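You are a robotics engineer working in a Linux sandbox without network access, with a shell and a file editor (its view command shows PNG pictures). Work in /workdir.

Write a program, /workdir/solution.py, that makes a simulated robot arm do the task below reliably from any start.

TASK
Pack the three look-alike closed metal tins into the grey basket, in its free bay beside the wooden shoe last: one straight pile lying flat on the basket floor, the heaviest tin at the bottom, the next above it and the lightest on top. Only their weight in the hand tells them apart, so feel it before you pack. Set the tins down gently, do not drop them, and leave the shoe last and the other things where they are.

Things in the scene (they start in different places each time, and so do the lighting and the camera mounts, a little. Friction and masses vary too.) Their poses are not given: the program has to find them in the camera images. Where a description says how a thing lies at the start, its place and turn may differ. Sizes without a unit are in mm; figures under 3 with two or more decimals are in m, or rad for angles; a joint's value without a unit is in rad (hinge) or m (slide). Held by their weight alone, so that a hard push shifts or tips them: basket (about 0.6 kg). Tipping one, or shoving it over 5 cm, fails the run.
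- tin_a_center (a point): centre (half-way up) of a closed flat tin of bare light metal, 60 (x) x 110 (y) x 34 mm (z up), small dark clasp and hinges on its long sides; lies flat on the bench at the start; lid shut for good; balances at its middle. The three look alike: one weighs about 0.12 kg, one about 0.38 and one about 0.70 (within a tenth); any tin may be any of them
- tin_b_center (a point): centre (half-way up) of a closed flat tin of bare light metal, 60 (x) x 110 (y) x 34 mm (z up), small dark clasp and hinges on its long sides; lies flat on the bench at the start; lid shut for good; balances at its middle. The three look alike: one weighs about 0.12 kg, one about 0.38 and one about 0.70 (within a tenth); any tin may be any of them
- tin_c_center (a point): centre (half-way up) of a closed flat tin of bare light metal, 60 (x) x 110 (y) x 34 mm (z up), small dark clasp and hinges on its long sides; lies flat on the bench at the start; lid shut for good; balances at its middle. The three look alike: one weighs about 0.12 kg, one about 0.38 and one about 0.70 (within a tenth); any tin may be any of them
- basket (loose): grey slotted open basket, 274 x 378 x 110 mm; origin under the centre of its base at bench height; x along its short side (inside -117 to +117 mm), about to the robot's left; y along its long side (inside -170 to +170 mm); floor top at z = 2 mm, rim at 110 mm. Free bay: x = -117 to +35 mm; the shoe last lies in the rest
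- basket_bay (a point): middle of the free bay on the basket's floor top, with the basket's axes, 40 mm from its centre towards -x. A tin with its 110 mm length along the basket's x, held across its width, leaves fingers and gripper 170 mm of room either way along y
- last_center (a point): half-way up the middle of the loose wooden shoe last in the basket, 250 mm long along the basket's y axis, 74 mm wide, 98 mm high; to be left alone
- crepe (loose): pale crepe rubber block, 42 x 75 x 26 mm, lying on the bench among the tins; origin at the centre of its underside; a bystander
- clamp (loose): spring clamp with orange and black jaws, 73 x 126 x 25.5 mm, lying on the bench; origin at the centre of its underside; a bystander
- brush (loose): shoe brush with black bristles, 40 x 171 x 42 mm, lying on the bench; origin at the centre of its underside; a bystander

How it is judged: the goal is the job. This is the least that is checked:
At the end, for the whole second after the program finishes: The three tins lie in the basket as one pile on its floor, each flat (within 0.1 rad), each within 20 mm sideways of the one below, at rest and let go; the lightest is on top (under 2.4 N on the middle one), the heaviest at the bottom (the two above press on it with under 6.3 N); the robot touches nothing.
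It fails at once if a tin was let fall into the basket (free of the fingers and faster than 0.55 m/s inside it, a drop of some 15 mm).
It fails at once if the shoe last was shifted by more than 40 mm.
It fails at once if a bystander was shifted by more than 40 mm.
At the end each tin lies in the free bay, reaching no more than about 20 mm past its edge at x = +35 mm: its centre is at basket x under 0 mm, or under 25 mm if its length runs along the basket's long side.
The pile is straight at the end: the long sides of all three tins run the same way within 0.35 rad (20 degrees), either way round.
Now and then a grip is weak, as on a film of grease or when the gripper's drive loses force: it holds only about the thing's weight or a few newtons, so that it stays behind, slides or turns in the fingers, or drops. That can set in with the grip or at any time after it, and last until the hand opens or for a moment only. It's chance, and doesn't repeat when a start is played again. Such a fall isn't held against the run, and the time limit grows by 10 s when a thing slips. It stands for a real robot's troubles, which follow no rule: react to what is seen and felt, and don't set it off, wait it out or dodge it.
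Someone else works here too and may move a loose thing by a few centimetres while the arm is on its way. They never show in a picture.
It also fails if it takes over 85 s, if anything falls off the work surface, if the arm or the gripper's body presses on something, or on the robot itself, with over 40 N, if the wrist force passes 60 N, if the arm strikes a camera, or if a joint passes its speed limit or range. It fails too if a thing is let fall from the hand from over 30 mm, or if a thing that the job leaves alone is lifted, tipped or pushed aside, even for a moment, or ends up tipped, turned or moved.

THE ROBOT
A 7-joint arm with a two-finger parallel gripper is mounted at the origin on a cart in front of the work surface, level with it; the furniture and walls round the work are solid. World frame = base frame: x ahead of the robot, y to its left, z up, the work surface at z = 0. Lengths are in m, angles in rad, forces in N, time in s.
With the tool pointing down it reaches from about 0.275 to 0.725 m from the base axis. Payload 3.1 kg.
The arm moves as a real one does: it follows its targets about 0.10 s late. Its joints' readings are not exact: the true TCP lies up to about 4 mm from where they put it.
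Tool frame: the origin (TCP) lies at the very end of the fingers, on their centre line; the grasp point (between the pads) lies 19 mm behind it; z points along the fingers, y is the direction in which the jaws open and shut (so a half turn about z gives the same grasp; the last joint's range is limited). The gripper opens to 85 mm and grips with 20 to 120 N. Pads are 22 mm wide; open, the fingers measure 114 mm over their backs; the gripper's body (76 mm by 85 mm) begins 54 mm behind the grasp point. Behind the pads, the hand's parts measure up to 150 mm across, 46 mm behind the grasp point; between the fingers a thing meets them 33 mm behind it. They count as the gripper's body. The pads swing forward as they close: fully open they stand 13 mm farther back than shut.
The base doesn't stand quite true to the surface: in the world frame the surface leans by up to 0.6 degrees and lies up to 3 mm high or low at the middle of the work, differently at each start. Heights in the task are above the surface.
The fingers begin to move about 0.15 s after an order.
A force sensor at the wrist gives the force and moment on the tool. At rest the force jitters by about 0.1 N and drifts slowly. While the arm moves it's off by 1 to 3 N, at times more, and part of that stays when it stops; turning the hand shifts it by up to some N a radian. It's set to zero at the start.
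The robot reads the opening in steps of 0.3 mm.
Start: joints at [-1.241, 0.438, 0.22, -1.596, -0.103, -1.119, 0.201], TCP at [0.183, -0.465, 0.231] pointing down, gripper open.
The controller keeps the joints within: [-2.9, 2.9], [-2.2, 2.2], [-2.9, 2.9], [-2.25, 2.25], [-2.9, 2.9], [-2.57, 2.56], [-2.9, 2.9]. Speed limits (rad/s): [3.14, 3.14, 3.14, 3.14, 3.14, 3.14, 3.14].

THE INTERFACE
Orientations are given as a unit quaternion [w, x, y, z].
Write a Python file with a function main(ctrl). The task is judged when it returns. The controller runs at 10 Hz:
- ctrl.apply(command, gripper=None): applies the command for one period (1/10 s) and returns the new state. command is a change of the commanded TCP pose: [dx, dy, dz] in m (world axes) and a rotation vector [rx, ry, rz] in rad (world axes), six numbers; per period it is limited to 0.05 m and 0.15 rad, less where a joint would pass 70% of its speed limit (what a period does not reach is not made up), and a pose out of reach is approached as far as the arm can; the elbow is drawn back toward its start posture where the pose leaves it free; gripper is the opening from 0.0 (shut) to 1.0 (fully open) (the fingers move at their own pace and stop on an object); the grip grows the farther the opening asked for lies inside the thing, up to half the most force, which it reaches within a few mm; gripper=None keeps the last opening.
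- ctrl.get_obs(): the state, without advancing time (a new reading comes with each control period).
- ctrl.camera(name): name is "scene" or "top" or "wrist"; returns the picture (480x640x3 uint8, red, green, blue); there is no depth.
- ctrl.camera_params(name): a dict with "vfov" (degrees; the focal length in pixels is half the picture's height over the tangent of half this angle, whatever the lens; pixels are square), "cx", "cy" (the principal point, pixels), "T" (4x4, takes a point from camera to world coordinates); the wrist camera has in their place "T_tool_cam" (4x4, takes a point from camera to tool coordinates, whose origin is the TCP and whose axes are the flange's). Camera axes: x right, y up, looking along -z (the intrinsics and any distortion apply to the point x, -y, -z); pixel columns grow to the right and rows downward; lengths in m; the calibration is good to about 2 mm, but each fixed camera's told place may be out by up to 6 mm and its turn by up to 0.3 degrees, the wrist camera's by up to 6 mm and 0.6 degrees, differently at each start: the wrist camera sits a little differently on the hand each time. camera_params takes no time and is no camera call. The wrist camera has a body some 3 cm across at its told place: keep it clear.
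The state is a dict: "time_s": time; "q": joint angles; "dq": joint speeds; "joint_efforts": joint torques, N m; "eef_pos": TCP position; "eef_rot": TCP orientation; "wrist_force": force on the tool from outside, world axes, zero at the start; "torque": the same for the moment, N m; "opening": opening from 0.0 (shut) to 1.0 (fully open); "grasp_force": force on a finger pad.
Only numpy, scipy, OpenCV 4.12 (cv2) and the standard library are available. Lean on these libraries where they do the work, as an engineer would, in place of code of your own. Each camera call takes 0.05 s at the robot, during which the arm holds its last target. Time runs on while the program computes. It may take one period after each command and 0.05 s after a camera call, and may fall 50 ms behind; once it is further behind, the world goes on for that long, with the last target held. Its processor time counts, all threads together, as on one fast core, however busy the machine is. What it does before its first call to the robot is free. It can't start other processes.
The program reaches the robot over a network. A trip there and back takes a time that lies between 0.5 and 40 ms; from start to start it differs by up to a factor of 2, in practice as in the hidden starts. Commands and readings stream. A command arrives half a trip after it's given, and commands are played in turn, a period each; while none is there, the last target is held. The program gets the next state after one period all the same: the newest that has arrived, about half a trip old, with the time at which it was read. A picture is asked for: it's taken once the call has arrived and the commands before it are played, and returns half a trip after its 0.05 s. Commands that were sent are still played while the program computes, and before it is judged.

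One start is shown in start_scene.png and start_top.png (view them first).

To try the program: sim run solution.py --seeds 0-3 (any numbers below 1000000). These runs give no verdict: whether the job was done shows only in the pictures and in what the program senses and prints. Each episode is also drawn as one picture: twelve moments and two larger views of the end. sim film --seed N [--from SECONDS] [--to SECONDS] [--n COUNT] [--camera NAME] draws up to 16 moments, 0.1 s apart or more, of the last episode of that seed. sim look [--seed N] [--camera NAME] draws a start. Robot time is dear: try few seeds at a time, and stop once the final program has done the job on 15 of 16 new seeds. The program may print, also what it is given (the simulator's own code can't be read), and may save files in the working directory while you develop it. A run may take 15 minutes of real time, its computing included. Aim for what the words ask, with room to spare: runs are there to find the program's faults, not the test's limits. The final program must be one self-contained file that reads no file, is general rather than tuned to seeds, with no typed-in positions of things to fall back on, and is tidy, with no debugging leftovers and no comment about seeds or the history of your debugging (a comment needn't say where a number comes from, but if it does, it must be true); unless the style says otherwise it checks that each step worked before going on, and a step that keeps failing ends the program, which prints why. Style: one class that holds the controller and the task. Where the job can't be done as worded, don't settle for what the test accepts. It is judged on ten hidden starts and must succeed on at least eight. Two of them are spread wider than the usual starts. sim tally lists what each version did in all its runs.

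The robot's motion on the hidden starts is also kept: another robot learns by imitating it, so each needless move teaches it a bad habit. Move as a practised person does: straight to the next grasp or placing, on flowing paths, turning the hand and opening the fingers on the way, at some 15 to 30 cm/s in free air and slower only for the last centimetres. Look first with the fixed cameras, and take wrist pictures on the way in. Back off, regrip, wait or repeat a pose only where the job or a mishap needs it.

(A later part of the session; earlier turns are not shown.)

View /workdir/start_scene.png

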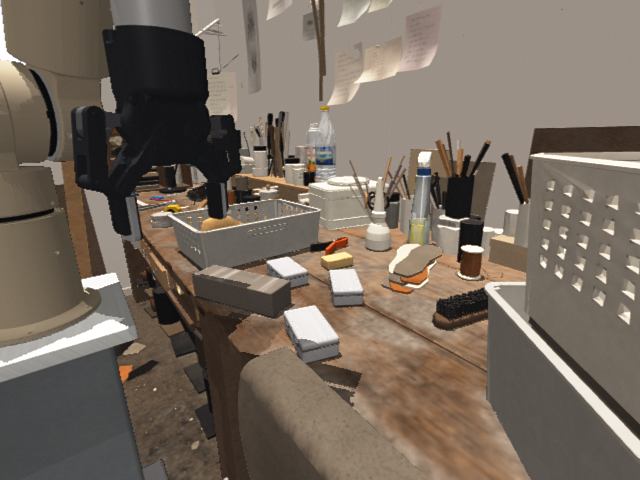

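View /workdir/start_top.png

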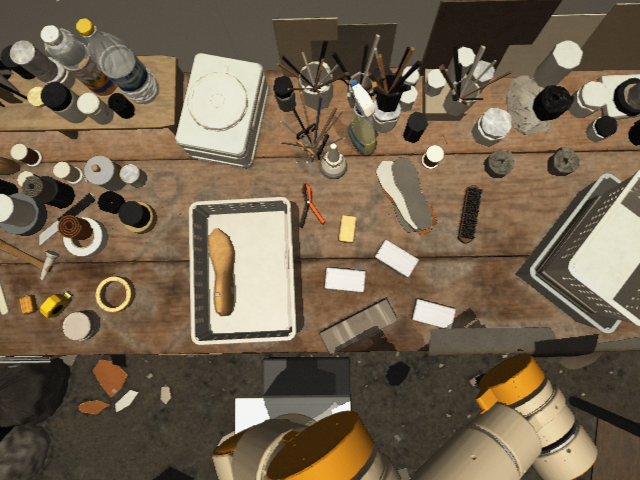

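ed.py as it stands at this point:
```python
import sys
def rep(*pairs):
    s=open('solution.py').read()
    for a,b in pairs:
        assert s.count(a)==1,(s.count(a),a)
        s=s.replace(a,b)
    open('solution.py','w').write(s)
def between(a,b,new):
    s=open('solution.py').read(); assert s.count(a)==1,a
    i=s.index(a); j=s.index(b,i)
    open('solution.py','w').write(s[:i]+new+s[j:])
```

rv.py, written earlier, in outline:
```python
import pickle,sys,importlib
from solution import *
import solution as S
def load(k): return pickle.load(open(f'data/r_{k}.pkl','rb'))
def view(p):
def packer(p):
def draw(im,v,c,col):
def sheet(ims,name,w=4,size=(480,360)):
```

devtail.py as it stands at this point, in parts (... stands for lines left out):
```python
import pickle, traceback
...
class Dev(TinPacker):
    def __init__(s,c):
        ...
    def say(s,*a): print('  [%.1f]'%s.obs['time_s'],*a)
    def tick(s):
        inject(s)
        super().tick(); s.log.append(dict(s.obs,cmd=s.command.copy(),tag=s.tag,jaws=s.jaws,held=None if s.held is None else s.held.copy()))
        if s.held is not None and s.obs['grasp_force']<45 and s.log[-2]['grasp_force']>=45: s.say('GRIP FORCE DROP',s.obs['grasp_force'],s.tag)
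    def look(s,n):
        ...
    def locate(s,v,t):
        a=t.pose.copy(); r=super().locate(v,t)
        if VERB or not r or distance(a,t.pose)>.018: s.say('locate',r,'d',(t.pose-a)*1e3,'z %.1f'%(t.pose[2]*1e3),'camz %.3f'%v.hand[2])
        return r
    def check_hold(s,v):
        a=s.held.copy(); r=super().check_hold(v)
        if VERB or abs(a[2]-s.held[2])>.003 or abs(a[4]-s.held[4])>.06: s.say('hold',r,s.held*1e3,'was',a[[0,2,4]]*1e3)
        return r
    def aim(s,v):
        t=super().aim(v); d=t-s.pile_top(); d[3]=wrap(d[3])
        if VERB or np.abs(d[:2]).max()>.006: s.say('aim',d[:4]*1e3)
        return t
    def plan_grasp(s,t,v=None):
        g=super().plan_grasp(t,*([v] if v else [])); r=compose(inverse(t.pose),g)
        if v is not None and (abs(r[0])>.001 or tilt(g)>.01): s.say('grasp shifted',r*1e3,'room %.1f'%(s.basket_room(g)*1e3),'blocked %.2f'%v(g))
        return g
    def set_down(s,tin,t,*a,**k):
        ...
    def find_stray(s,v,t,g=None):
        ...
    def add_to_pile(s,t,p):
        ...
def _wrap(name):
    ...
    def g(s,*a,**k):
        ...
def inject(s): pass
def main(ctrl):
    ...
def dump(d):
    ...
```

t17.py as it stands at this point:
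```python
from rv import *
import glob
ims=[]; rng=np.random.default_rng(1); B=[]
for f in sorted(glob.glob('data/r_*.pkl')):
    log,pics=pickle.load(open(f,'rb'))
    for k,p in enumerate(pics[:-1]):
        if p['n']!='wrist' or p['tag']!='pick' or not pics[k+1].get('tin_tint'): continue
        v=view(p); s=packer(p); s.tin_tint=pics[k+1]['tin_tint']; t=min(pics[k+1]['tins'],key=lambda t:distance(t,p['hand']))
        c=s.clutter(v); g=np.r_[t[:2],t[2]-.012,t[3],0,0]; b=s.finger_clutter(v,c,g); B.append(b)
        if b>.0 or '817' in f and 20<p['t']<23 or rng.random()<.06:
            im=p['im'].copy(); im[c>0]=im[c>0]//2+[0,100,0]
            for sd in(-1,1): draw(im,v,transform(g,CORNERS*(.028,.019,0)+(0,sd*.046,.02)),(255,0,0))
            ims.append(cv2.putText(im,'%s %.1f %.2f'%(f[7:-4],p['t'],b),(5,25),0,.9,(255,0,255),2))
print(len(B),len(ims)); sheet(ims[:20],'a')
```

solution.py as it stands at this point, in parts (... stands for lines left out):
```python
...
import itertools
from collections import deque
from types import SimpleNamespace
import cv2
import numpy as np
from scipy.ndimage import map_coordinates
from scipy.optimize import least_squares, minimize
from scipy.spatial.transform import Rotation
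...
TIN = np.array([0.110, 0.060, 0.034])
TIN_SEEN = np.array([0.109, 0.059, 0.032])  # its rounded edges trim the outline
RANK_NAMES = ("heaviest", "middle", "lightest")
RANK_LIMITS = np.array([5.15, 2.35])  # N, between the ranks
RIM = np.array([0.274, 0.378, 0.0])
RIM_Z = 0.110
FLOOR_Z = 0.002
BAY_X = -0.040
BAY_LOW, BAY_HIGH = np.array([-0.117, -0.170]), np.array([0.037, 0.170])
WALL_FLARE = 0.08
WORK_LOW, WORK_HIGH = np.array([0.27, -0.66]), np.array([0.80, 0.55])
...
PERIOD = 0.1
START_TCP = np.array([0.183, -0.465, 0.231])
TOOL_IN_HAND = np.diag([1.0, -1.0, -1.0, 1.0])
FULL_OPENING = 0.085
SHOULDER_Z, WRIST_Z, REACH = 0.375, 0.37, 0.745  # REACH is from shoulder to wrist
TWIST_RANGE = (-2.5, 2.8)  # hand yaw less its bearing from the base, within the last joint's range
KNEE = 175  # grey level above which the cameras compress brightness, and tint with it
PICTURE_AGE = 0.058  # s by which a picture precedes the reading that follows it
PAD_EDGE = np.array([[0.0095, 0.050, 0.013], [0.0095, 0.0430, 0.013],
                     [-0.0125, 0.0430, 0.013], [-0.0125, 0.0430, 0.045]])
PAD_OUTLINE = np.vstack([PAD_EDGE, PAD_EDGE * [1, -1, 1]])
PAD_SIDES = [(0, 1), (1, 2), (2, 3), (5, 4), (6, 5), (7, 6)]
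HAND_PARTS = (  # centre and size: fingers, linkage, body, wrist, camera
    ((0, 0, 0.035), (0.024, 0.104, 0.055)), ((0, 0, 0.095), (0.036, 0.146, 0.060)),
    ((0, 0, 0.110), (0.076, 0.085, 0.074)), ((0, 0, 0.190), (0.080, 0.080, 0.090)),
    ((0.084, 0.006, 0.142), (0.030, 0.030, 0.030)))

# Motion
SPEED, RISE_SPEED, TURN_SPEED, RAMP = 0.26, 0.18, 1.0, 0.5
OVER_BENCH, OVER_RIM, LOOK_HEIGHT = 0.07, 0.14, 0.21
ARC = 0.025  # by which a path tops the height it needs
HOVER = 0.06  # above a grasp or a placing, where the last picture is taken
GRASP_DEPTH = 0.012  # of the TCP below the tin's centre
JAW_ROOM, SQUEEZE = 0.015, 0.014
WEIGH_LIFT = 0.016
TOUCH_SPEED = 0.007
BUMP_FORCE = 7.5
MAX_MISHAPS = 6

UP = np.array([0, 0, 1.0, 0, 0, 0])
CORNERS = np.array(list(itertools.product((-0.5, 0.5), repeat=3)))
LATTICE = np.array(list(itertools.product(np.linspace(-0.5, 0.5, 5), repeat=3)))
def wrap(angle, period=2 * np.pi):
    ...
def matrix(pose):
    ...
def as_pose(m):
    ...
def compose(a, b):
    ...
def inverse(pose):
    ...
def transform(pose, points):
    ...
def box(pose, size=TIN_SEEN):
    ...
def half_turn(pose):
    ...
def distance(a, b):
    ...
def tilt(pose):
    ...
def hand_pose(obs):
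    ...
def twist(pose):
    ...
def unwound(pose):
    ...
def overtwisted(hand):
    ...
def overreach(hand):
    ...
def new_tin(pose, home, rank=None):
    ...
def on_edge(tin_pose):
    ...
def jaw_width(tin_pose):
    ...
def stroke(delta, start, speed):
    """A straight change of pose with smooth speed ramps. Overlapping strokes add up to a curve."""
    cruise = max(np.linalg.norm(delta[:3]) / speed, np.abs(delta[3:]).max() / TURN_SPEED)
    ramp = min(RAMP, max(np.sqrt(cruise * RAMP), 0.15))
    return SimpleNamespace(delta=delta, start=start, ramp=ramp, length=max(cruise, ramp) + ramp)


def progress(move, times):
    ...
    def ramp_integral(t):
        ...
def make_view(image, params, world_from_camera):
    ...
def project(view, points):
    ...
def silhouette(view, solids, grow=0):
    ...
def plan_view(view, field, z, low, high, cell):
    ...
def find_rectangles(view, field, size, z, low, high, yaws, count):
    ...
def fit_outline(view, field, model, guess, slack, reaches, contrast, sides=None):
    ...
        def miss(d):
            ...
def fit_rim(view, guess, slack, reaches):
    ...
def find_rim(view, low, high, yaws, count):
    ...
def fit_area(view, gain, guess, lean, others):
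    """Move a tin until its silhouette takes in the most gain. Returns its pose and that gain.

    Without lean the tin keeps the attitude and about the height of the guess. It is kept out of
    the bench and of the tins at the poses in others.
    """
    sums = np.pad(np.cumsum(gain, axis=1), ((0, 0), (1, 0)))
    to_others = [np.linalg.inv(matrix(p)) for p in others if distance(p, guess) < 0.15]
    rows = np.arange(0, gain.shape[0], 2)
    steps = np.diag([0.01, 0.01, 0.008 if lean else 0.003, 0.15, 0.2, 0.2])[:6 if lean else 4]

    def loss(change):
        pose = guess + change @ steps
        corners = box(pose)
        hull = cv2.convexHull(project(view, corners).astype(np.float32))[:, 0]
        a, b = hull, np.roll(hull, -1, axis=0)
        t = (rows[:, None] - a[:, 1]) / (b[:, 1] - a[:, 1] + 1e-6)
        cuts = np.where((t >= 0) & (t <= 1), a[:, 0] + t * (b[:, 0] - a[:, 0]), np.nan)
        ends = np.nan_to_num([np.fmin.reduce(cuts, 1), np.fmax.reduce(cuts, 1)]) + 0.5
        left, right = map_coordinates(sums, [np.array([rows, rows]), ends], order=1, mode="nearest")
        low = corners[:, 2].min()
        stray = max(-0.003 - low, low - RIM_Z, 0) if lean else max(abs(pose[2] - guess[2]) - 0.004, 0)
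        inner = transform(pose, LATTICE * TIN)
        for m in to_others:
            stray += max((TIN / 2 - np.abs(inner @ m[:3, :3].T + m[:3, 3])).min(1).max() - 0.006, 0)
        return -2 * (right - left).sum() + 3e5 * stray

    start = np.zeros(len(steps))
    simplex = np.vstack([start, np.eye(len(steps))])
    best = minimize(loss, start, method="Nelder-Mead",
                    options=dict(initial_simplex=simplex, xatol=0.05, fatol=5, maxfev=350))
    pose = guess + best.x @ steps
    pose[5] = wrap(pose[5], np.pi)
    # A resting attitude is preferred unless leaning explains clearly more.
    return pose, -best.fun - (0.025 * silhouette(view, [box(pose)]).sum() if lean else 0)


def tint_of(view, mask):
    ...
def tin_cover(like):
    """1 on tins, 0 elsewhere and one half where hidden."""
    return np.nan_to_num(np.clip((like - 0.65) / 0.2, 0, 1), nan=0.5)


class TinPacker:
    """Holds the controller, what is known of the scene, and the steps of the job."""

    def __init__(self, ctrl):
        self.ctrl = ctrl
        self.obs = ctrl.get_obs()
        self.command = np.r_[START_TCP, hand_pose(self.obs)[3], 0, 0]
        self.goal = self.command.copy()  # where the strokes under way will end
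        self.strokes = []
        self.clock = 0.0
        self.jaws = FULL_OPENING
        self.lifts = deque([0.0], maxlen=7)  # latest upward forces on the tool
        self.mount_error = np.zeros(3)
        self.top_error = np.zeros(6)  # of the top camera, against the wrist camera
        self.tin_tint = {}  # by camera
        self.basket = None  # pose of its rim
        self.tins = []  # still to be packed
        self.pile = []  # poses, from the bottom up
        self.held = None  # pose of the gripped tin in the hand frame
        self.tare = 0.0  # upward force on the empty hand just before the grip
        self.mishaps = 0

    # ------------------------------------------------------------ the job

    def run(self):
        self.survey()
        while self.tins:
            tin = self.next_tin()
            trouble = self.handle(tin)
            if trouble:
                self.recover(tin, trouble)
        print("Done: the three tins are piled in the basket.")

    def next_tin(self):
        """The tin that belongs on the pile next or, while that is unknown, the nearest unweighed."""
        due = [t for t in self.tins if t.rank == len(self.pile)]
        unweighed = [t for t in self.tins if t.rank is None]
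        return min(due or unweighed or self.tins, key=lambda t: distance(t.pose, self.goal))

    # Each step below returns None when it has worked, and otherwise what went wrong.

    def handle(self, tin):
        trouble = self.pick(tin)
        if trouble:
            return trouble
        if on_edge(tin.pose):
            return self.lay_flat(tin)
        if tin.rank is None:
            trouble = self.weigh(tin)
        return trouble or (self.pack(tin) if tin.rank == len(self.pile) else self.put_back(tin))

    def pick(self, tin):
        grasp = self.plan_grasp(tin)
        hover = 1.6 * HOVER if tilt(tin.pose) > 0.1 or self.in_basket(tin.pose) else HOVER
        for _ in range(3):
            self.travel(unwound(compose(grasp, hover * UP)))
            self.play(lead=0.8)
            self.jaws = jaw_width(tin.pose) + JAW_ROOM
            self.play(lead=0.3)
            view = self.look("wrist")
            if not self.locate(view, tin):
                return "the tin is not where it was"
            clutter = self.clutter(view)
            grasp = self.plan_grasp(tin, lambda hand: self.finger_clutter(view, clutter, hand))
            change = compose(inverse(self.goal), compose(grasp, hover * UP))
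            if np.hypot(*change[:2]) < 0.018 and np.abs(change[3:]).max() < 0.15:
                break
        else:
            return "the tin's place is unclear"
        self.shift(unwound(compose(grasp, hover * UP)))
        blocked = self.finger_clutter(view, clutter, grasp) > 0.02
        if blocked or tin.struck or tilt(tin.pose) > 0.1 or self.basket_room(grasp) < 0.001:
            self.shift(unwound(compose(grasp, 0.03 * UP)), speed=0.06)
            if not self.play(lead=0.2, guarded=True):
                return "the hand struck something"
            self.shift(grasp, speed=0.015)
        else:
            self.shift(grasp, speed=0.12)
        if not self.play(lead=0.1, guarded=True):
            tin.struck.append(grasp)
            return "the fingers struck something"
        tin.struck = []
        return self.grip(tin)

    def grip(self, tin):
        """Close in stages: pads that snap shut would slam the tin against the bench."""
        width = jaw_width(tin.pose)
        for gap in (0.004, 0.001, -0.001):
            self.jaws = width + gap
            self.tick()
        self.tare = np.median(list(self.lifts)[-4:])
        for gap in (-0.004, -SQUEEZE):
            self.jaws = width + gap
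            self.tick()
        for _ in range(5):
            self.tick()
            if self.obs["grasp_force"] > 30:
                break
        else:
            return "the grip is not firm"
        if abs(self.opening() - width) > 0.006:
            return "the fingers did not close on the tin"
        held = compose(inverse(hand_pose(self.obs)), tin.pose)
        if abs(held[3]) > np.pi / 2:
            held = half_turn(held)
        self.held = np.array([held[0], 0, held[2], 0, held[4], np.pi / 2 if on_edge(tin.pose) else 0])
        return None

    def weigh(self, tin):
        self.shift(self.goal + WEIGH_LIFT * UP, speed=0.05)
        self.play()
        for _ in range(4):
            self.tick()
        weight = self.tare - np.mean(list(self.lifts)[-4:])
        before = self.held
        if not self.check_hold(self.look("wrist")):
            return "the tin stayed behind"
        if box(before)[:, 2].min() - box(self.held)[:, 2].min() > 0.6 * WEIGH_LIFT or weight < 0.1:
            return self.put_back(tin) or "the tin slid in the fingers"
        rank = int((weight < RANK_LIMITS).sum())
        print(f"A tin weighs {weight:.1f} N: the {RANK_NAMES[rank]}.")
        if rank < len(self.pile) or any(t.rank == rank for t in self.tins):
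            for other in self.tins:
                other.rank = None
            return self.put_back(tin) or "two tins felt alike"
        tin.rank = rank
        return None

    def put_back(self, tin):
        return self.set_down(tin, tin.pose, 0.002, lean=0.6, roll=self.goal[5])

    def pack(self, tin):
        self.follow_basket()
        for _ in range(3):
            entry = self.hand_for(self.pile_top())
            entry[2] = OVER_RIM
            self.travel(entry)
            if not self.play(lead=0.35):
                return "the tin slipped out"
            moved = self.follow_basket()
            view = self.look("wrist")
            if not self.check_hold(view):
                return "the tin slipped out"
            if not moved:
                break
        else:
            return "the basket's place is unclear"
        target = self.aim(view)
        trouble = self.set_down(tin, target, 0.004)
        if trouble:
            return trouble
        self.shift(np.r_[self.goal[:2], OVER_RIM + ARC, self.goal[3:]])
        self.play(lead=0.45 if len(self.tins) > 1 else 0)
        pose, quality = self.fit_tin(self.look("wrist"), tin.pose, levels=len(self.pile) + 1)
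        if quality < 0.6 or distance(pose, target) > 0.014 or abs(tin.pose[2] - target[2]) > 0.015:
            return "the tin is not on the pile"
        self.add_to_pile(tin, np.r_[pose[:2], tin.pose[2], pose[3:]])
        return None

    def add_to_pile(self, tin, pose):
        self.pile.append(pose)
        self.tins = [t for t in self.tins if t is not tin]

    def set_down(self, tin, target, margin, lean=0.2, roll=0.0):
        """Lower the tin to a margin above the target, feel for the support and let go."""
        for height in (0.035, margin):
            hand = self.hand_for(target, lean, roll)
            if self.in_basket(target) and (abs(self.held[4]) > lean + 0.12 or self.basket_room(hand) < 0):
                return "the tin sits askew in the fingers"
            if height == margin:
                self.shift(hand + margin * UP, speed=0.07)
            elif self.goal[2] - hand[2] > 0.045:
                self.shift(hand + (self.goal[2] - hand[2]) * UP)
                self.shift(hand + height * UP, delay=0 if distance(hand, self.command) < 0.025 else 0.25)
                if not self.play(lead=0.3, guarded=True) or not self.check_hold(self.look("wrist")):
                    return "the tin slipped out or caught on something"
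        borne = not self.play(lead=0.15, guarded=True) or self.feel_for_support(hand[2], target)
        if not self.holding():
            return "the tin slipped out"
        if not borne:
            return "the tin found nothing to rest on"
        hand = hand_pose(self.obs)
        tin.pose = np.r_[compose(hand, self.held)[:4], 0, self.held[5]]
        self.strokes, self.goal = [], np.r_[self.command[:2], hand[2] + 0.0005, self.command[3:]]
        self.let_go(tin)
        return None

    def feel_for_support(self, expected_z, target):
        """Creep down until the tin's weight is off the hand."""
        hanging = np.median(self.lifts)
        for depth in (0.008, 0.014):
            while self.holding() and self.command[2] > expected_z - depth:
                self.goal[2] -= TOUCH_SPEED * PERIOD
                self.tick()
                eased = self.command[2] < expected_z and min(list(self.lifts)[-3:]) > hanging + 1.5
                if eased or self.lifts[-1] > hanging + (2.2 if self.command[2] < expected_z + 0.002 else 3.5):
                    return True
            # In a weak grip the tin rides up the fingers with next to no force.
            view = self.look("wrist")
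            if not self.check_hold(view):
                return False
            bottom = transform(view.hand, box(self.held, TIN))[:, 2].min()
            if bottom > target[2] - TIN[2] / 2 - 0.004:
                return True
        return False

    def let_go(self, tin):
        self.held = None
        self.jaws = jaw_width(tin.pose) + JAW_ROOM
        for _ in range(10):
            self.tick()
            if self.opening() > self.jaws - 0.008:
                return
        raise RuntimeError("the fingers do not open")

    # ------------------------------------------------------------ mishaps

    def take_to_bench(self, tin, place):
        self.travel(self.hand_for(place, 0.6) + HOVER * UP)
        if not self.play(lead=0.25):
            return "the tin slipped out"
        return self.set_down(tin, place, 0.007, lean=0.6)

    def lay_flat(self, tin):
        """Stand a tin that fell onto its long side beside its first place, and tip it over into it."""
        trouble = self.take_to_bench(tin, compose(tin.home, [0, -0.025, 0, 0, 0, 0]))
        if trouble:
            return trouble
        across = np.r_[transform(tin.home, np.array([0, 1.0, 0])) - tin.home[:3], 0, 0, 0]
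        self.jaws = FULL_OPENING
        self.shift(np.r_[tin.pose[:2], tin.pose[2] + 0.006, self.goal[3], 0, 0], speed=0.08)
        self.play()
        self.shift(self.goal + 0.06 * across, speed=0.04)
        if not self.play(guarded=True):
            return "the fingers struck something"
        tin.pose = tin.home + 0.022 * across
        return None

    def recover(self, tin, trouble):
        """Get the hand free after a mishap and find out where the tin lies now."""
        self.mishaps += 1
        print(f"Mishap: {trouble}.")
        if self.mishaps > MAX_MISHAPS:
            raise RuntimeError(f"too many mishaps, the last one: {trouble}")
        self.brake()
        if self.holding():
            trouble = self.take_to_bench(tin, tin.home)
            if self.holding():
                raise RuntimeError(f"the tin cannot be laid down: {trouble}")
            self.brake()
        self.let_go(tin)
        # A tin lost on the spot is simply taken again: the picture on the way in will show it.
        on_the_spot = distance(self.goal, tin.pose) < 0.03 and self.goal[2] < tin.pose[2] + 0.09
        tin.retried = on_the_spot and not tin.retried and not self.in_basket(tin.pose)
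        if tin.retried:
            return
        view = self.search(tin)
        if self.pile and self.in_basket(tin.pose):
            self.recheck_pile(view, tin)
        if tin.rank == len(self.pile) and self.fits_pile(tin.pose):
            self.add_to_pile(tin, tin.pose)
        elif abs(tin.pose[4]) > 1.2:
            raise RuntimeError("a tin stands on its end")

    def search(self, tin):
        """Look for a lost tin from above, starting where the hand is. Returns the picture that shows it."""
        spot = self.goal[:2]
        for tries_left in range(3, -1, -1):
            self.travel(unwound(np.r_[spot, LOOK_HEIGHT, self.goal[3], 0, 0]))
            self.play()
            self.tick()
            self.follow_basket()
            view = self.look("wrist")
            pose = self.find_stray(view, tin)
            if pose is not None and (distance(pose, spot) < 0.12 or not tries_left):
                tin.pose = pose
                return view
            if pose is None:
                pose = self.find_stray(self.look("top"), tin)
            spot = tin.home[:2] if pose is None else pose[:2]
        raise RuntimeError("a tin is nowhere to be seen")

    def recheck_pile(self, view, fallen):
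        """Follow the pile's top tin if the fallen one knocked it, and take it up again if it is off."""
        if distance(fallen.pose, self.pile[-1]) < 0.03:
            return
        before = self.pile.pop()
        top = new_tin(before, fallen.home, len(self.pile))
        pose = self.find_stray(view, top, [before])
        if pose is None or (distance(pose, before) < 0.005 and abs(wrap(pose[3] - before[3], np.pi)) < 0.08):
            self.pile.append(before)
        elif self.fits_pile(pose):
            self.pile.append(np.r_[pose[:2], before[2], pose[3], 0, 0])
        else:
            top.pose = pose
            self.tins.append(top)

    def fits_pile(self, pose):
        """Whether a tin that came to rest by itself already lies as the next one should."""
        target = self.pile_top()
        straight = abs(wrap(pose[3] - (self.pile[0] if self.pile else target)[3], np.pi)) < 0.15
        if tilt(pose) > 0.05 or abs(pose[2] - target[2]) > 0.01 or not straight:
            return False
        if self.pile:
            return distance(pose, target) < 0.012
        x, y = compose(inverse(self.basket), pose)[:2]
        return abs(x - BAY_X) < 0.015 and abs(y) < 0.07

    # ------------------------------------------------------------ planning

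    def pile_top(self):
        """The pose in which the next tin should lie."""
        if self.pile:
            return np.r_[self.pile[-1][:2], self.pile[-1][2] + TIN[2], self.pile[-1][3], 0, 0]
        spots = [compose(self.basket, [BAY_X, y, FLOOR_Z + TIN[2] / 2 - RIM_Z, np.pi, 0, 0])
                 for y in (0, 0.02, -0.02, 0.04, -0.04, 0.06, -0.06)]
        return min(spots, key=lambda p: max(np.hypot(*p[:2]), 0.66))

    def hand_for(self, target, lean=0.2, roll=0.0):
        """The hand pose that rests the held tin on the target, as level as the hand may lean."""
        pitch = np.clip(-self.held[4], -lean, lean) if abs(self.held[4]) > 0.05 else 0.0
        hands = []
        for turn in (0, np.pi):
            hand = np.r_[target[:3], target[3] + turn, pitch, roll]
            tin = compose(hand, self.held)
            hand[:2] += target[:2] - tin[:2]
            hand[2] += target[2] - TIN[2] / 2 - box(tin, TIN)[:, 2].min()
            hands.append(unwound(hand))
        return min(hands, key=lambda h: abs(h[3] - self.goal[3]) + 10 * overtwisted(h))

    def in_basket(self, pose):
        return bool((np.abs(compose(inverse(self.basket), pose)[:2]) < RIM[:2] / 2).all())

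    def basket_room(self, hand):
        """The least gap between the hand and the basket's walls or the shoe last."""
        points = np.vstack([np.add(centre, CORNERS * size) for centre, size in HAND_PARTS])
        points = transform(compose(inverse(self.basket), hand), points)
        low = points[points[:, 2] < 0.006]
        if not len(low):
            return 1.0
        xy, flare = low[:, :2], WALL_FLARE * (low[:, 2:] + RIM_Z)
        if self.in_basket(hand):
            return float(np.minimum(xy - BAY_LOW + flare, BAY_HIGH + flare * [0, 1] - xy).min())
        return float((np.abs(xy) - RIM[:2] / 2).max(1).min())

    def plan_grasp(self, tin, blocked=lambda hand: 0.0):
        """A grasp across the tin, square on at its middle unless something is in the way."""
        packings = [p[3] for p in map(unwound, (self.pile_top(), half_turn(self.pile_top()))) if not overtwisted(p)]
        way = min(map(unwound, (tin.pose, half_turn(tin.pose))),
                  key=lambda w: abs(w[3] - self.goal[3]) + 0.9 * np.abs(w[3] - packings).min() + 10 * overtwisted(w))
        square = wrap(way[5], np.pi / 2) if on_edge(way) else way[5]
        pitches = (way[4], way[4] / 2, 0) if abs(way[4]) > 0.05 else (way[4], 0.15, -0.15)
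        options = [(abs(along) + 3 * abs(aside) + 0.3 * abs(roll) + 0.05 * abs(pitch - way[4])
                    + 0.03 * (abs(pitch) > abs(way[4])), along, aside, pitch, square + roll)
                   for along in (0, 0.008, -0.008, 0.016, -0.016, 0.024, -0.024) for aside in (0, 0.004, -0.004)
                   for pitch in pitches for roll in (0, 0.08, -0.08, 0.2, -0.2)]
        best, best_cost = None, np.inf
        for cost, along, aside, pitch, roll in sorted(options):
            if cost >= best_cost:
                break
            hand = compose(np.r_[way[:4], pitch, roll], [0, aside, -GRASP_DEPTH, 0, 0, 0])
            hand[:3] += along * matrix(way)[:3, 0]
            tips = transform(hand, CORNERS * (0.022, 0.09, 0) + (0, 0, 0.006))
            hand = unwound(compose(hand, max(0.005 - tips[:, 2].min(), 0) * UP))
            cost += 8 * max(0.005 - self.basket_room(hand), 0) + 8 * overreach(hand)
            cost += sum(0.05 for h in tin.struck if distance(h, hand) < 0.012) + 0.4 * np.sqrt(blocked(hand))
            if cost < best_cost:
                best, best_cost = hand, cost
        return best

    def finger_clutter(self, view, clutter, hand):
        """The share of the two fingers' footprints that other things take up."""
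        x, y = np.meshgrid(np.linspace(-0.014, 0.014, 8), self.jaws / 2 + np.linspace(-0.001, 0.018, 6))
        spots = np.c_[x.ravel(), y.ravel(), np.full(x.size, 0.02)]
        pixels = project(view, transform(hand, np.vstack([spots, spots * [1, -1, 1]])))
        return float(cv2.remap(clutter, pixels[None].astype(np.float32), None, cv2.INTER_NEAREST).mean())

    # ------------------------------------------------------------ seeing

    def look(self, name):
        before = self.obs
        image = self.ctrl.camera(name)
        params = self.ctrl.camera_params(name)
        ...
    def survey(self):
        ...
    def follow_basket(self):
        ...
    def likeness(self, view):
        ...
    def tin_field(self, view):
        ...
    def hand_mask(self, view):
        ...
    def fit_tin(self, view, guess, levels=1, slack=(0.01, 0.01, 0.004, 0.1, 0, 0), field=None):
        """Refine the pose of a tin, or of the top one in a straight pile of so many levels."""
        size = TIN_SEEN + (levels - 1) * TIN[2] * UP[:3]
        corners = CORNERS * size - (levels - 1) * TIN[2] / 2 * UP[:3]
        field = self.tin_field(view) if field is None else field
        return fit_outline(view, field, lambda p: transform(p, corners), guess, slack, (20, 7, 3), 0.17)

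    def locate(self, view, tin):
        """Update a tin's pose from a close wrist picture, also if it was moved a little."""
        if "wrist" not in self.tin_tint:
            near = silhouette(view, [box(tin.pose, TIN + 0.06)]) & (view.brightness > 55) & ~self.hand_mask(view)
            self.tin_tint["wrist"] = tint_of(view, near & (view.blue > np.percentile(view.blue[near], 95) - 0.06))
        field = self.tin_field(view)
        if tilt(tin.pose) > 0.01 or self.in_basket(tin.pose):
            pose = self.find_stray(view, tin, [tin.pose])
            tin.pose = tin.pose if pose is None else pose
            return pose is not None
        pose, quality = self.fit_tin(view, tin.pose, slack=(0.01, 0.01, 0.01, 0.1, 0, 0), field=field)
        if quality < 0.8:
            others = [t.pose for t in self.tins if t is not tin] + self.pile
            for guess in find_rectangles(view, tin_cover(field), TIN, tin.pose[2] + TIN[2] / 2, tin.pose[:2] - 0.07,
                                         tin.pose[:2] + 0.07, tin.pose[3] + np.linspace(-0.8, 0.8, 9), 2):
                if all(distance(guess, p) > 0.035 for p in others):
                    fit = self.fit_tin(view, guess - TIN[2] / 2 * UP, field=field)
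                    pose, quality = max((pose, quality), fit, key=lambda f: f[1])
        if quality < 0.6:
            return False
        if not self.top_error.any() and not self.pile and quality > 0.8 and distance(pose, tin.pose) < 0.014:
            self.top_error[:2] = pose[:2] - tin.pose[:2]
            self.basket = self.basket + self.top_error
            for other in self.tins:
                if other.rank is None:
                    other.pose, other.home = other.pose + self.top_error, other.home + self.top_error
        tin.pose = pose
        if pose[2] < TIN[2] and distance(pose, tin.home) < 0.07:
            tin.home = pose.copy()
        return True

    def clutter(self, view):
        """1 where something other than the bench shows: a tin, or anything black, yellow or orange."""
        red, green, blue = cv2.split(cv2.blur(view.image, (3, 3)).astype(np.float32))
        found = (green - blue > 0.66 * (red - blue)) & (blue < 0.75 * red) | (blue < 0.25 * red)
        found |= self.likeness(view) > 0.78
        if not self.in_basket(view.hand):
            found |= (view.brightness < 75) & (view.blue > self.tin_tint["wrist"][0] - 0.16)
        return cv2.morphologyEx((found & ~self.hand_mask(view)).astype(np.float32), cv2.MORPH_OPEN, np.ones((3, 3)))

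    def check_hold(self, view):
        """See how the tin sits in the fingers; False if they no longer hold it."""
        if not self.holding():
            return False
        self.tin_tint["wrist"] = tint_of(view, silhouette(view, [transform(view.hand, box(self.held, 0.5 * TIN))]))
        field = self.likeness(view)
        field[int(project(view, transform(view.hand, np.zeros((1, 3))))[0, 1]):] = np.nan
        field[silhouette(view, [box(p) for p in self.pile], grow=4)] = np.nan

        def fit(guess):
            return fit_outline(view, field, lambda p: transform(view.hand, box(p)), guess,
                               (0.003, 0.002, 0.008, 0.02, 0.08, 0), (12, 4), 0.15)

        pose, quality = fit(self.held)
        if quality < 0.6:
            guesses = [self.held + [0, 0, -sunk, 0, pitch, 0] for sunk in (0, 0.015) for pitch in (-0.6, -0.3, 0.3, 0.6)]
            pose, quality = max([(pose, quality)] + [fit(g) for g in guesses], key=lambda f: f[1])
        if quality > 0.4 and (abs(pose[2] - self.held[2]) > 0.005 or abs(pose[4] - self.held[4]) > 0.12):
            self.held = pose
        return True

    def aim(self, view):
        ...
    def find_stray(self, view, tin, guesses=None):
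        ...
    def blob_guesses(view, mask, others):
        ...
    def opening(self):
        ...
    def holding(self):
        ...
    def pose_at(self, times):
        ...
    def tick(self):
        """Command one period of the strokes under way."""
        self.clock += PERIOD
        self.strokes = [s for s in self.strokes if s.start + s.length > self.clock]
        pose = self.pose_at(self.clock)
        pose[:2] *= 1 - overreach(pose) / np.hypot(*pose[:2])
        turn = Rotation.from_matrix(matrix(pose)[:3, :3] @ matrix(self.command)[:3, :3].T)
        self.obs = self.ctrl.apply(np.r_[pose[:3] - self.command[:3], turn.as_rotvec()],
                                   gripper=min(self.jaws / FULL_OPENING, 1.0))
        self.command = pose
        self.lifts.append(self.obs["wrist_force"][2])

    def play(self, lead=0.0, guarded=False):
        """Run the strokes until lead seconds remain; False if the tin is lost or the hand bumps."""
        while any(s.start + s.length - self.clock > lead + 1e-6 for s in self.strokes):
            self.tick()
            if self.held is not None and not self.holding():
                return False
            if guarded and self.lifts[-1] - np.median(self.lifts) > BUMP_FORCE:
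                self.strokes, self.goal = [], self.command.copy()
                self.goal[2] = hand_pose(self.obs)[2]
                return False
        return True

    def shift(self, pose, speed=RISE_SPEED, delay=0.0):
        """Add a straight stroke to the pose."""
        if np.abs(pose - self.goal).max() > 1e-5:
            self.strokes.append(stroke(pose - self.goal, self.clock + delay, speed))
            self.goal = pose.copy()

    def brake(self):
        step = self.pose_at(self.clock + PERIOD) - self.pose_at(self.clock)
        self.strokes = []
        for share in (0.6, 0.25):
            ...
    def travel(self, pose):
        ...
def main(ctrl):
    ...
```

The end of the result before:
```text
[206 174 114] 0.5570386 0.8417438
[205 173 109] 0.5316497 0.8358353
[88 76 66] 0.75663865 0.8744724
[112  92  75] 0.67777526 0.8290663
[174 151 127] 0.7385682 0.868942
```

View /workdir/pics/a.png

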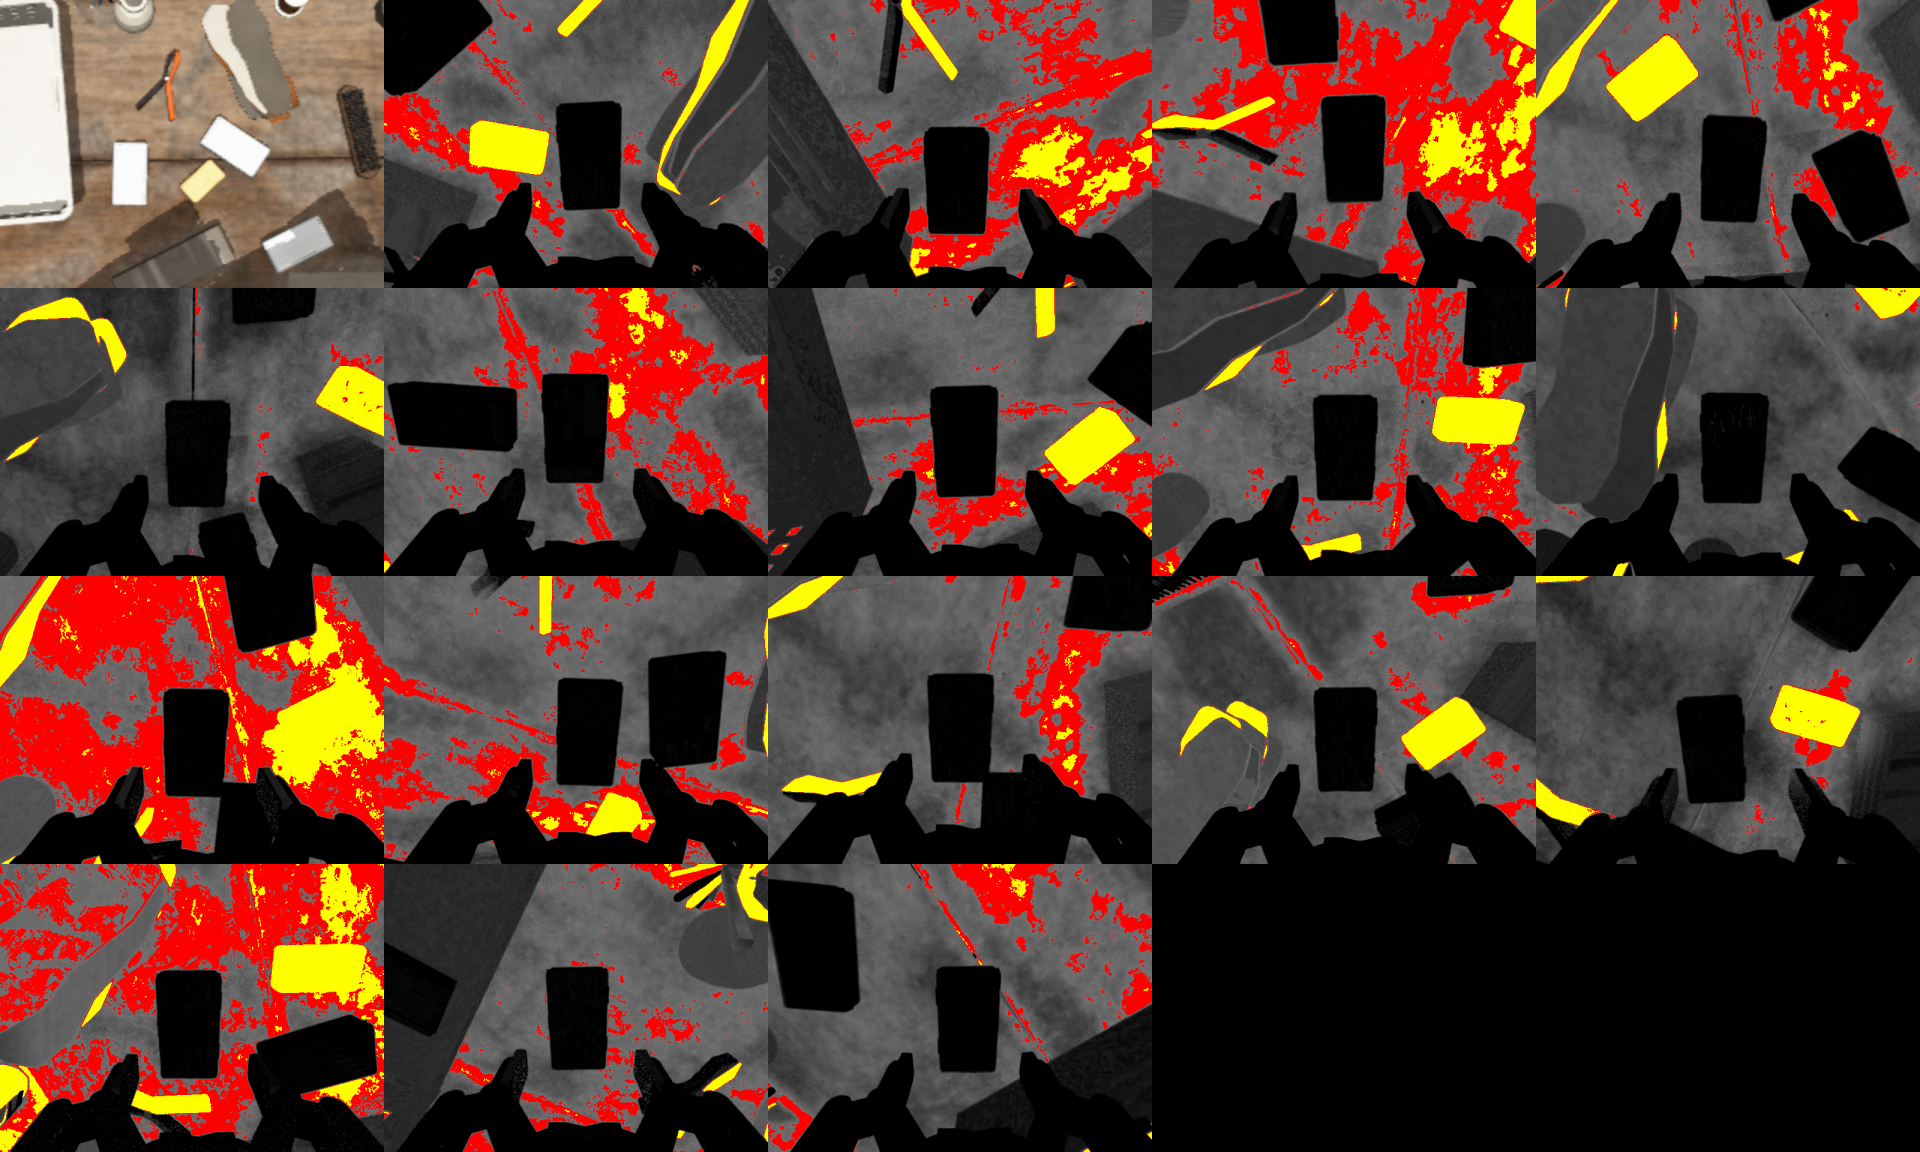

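```bash
cd /workdir; cat > e11.py <<'E'
from ed import *
between('''    def pick(self, tin):''','''    def grip(''','''    def pick(self, tin):
        grasp, self.jaw_room = self.plan_grasp(tin)
        awkward = tilt(tin.pose) > 0.1 or self.in_basket(tin.pose)
        back = (1.6 if awkward else 1) * HOVER * UP
        for _ in range(3):
            self.travel(unwound(compose(grasp, back)))
            self.play(lead=0.8)
            self.jaws = jaw_width(tin.pose) + self.jaw_room
            self.play(lead=0.3)
            view = self.look("wrist")
            if not self.locate(view, tin):
                return "the tin is not where it was"
            blocked = self.obstruction(view, jaw_width(tin.pose))
            grasp, self.jaw_room = self.plan_grasp(tin, blocked)
            change = compose(inverse(self.goal), compose(grasp, back))
            if np.hypot(*change[:2]) < 0.02 and np.abs(change[3:]).max() < 0.15:
                break
        else:
            return "the tin's place is unclear"
        self.jaws = jaw_width(tin.pose) + self.jaw_room
        self.shift(unwound(compose(grasp, back)))
        tight = self.jaw_room < JAW_ROOMS[0] or blocked(grasp, self.jaw_room) > 0.02 or self.basket_room(grasp) < 0.001
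        if tight or tin.struck or tilt(tin.pose) > 0.1:
            self.shift(unwound(compose(grasp, 0.03 * UP)), speed=0.06)
            if not self.play(lead=0.2, guarded=True):
                return "the hand struck something"
            self.shift(grasp, speed=0.015)
        else:
            self.shift(grasp, speed=0.12)
        if not self.play(lead=0.1, guarded=True):
            tin.struck.append(grasp)
            return "the fingers struck something"
        tin.struck = []
        return self.grip(tin)

''')
between('''    def lay_flat''','''    def recover''','''    def lay_flat(self, tin):
        """Lean a tin that fell onto its long side past its tipping point on the bench, and let it settle."""
        def hand_fault(way):
            hand = self.hand_for(way[0], roll=way[1])
            wrist = np.linalg.norm(transform(hand, WRIST_Z * UP[:3]) - SHOULDER_Z * UP[:3])
            return (abs(way[0][3] - tin.home[3]) + 20 * max(0.42 - wrist, wrist - REACH + 0.02, 0)
                    + 100 * max(0.02 - self.basket_room(hand), 0))

        place, roll = min(((tin.home + [0, 0, 0, turn, 0, 0], roll) for turn in np.linspace(-1.2, 1.2, 9)
                           for roll in (-TIP_OVER, TIP_OVER)), key=hand_fault)
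        trouble = self.take_to_bench(tin, place, roll)
        if trouble:
            return trouble
        self.shift(unwound(compose(self.goal, HOVER * UP)), speed=0.05)
        self.play(lead=0.2)
        self.search(tin)
        return "the tin stayed on its side" if on_edge(tin.pose) else None

''')
rep(('''    def take_to_bench(self, tin, place):
        self.travel(self.hand_for(place, 0.6) + HOVER * UP)''','''    def take_to_bench(self, tin, place, roll=0.0):
        self.travel(self.hand_for(place, 0.6, roll) + HOVER * UP)'''),
("0.007, lean=0.6)","0.007, 0.6, roll)"),
("JAW_ROOM, SQUEEZE = 0.015, 0.014","JAW_ROOMS = (0.015, 0.007)  # opening beyond the tin's width: usual, and among other things\nSQUEEZE = 0.014\nTIP_OVER = 0.7  # lean from which a tin on its long side falls flat"),
("self.jaws = jaw_width(tin.pose) + JAW_ROOM\n","self.jaws = jaw_width(tin.pose) + self.jaw_room\n"),
("if self.opening() > self.jaws - 0.008:","if self.opening() > self.jaws - self.jaw_room / 2:"),
("        self.jaws = FULL_OPENING\n        self.lifts","        self.jaws = FULL_OPENING\n        self.jaw_room = JAW_ROOMS[0]\n        self.clamped = False  # whether a joint ran so fast that the controller may have cut a command short\n        self.lifts"),
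("np.abs(delta[3:]).max() / TURN_SPEED)","abs(delta[3]) / TURN_SPEED, np.abs(delta[4:]).max() / TILT_SPEED)"),
("SPEED, RISE_SPEED, TURN_SPEED, RAMP = 0.26, 0.18, 1.0, 0.5","SPEED, RISE_SPEED, TURN_SPEED, TILT_SPEED, RAMP = 0.26, 0.18, 1.0, 0.4, 0.5"),
('''        self.lifts.append(self.obs["wrist_force"][2])
''','''        self.lifts.append(self.obs["wrist_force"][2])
        self.clamped |= np.abs(self.obs["dq"]).max() > 2.0
'''),
('''                self.goal[2] = hand_pose(self.obs)[2]
                return False
        return True
''','''                self.goal[2] = hand_pose(self.obs)[2]
                return False
        if self.clamped and not guarded:
            # What was cut short is not made up: come to rest and go the remaining way from there.
            goal = self.goal
            while self.strokes:
                self.tick()
            self.tick()
            self.command = unwound(hand_pose(self.obs))
            self.goal, self.clamped = self.command.copy(), False
            self.shift(goal)
            return self.play(lead)
        return True
'''),
("for depth in (0.008, 0.014):","for depth in (0.008, 0.018):"),
('''        self.add_to_pile(tin, np.r_[pose[:2], tin.pose[2], pose[3:]])
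''','''        # The height is what the hand felt, unless a slip has made that differ from what is seen.
        height = np.clip(tin.pose[2], pose[2] - 0.004, pose[2] + 0.004)
        self.add_to_pile(tin, np.r_[pose[:2], height, pose[3:]])
'''),
("distance(pose, tin.pose) < 0.014:","distance(pose, tin.pose) < 0.02:"),
('''        return fit_outline(view, field, lambda p: transform(p, corners), guess, slack, (20, 7, 3), 0.17)
''','''        pose, quality = fit_outline(view, field, lambda p: transform(p, corners), guess, slack, (20, 7, 3), 0.17)
        return (pose, quality) if abs(pose[2] - guess[2]) < 0.014 else (guess, 0.0)
'''),
('''            pose = self.find_stray(view, tin, [tin.pose])
''','''            square = np.r_[tin.pose[:4], 0, np.pi / 2 * on_edge(tin.pose)]
            pose = self.find_stray(view, tin, [tin.pose, square])
'''),
("0.025 * silhouette","0.04 * silhouette"),
)
between('''    def plan_grasp''','''    # ------------------------------------------------------------ seeing''','''    def plan_grasp(self, tin, blocked=lambda hand, room: 0.0):
        """A grasp across the tin and its jaw room: square on at the middle unless something is in the way."""
        packings = [p[3] for p in map(unwound, (self.pile_top(), half_turn(self.pile_top()))) if not overtwisted(p)]
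        way = min(map(unwound, (tin.pose, half_turn(tin.pose))),
                  key=lambda w: abs(w[3] - self.goal[3]) + 0.9 * np.abs(w[3] - packings).min() + 10 * overtwisted(w))
        square, depth = (wrap(way[5], np.pi / 2), -0.006) if on_edge(way) else (way[5], GRASP_DEPTH)
        pitches = (way[4], way[4] / 2, 0) if abs(way[4]) > 0.05 else (way[4], 0.15, -0.15)
        options = [(abs(along) + 2.5 * (JAW_ROOMS[0] - room) + 0.3 * abs(roll) + 0.05 * abs(pitch - way[4])
                    + 0.03 * (abs(pitch) > abs(way[4])), along, room, pitch, square + roll)
                   for along in np.linspace(-0.032, 0.032, 9) for room in JAW_ROOMS
                   for pitch in pitches for roll in (0, 0.08, -0.08, 0.2, -0.2)]
        best, best_cost = None, np.inf
        for cost, along, room, pitch, roll in sorted(options):
            if cost >= best_cost:
                break
            hand = compose(np.r_[transform(way, np.array([along, 0, 0])), way[3], pitch, roll], -depth * UP)
            tips = transform(hand, CORNERS * (0.022, 0.09, 0) + (0, 0, 0.006))
            hand = unwound(compose(hand, max(0.005 - tips[:, 2].min(), 0) * UP))
            cost += 8 * max(0.005 - self.basket_room(hand), 0) + 8 * overreach(hand)
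            cost += 0.4 * np.sqrt(blocked(hand, room)) + sum(0.05 for h in tin.struck if distance(h, hand) < 0.012)
            if cost < best_cost:
                best, best_cost = (hand, room), cost
        return best

''')
between('''    def clutter(''','''    def check_hold''','''    def clutter(self, view):
        """1 where something other than the bench shows: a tin, or anything yellow, orange or black."""
        red, green, blue = cv2.split(cv2.blur(view.image, (3, 3)).astype(np.float32))
        found = ((green - blue > 0.66 * (red - blue)) & (blue < 0.75 * red)) | (blue < 0.25 * red)
        found |= self.likeness(view) > 0.78
        if not self.in_basket(view.hand):
            yellow = view.green - 0.6 * view.blue  # about the same all over the bench
            brown = view.blue < self.tin_tint["wrist"][0] - 0.2
            found |= brown & (yellow > np.median(yellow[brown][::20]) + 0.055)
            found |= (view.brightness < 75) & (view.blue > self.tin_tint["wrist"][0] - 0.16)
        return cv2.morphologyEx((found & ~self.hand_mask(view)).astype(np.float32), cv2.MORPH_OPEN, np.ones((3, 3)))

    def obstruction(self, view, width):
        """A function that gives the share of the fingers' footprints that other things take up."""
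        clutter = self.clutter(view)

        def blocked(hand, room):
            x, y = np.meshgrid(np.linspace(-0.014, 0.014, 8), (width + room) / 2 + np.linspace(0.001, 0.017, 6))
            spots = np.c_[x.ravel(), y.ravel(), np.full(x.size, 0.02)]
            pixels = project(view, transform(hand, np.vstack([spots, spots * [1, -1, 1]])))
            return float(cv2.remap(clutter, pixels[None].astype(np.float32), None, cv2.INTER_NEAREST).mean())

        return blocked

''')
E
python3 e11.py
python3 - <<'E'
s=open('devtail.py').read()
s=s.replace("g=super().plan_grasp(t,*([v] if v else []));","g,rm=super().plan_grasp(t,*([v] if v else []));").replace("tilt(g)>.01)","tilt(g)>.01 or rm<.01 or v(g,rm)>0)").replace("'blocked %.2f'%v(g))\n        return g","'blocked %.2f'%v(g,rm),rm)\n        return g,rm")
s=s.replace("        if s.held is not None and s.obs['grasp","        if np.abs(s.obs['dq']).max()>2: s.say('CLAMP',s.tag)\n        if s.held is not None and s.obs['grasp")
open('devtail.py','w').write(s)
E
cat > t17.py <<'E'
from rv import *
import glob,time
ims=[]; B=[]
for f in sorted(glob.glob('data/r_*.pkl')):
    log,pics=pickle.load(open(f,'rb'))
    for k,p in enumerate(pics[:-1]):
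        if p['n']!='wrist' or p['tag']!='pick' or not pics[k+1].get('tin_tint') or 'found' in p: continue
        v=view(p); s=packer(p); s.basket=pics[k+1]['basket']; s.tin_tint=pics[k+1]['tin_tint']; t=min(pics[k+1]['tins'],key=lambda t:distance(t,p['hand']))
        if t[2]<0 or s.in_basket(t): continue
        t0=time.time(); bl=s.obstruction(v,.06); g,rm=s.plan_grasp(new_tin(t,t),bl); B.append(time.time()-t0); r=compose(inverse(t),g)
        if abs(r[0])>.001 or rm<.01 or tilt(g)>.01 or bl(g,rm)>0:
            c=s.clutter(v); im=p['im'].copy(); im[c>0]=im[c>0]//2+[0,100,0]
            for sd in(-1,1): draw(im,v,transform(g,CORNERS*(.022,.0145,0)+(0,sd*(.03725+rm/2),.02)),(255,0,0))
            ims.append(cv2.putText(im,'%s %.0f %.0f %.2f b%.2f'%(f[7:-4],r[0]*1e3,rm*1e3,tilt(g),bl(g,rm)),(5,25),0,.9,(255,0,255),2))
print(len(B),len(ims),np.median(B),max(B)); sheet(ims[:20],'a')
E
python3 t17.py
```

View /workdir/pics/a.png

```text
140 11 0.006362318992614746 0.06650400161743164
```

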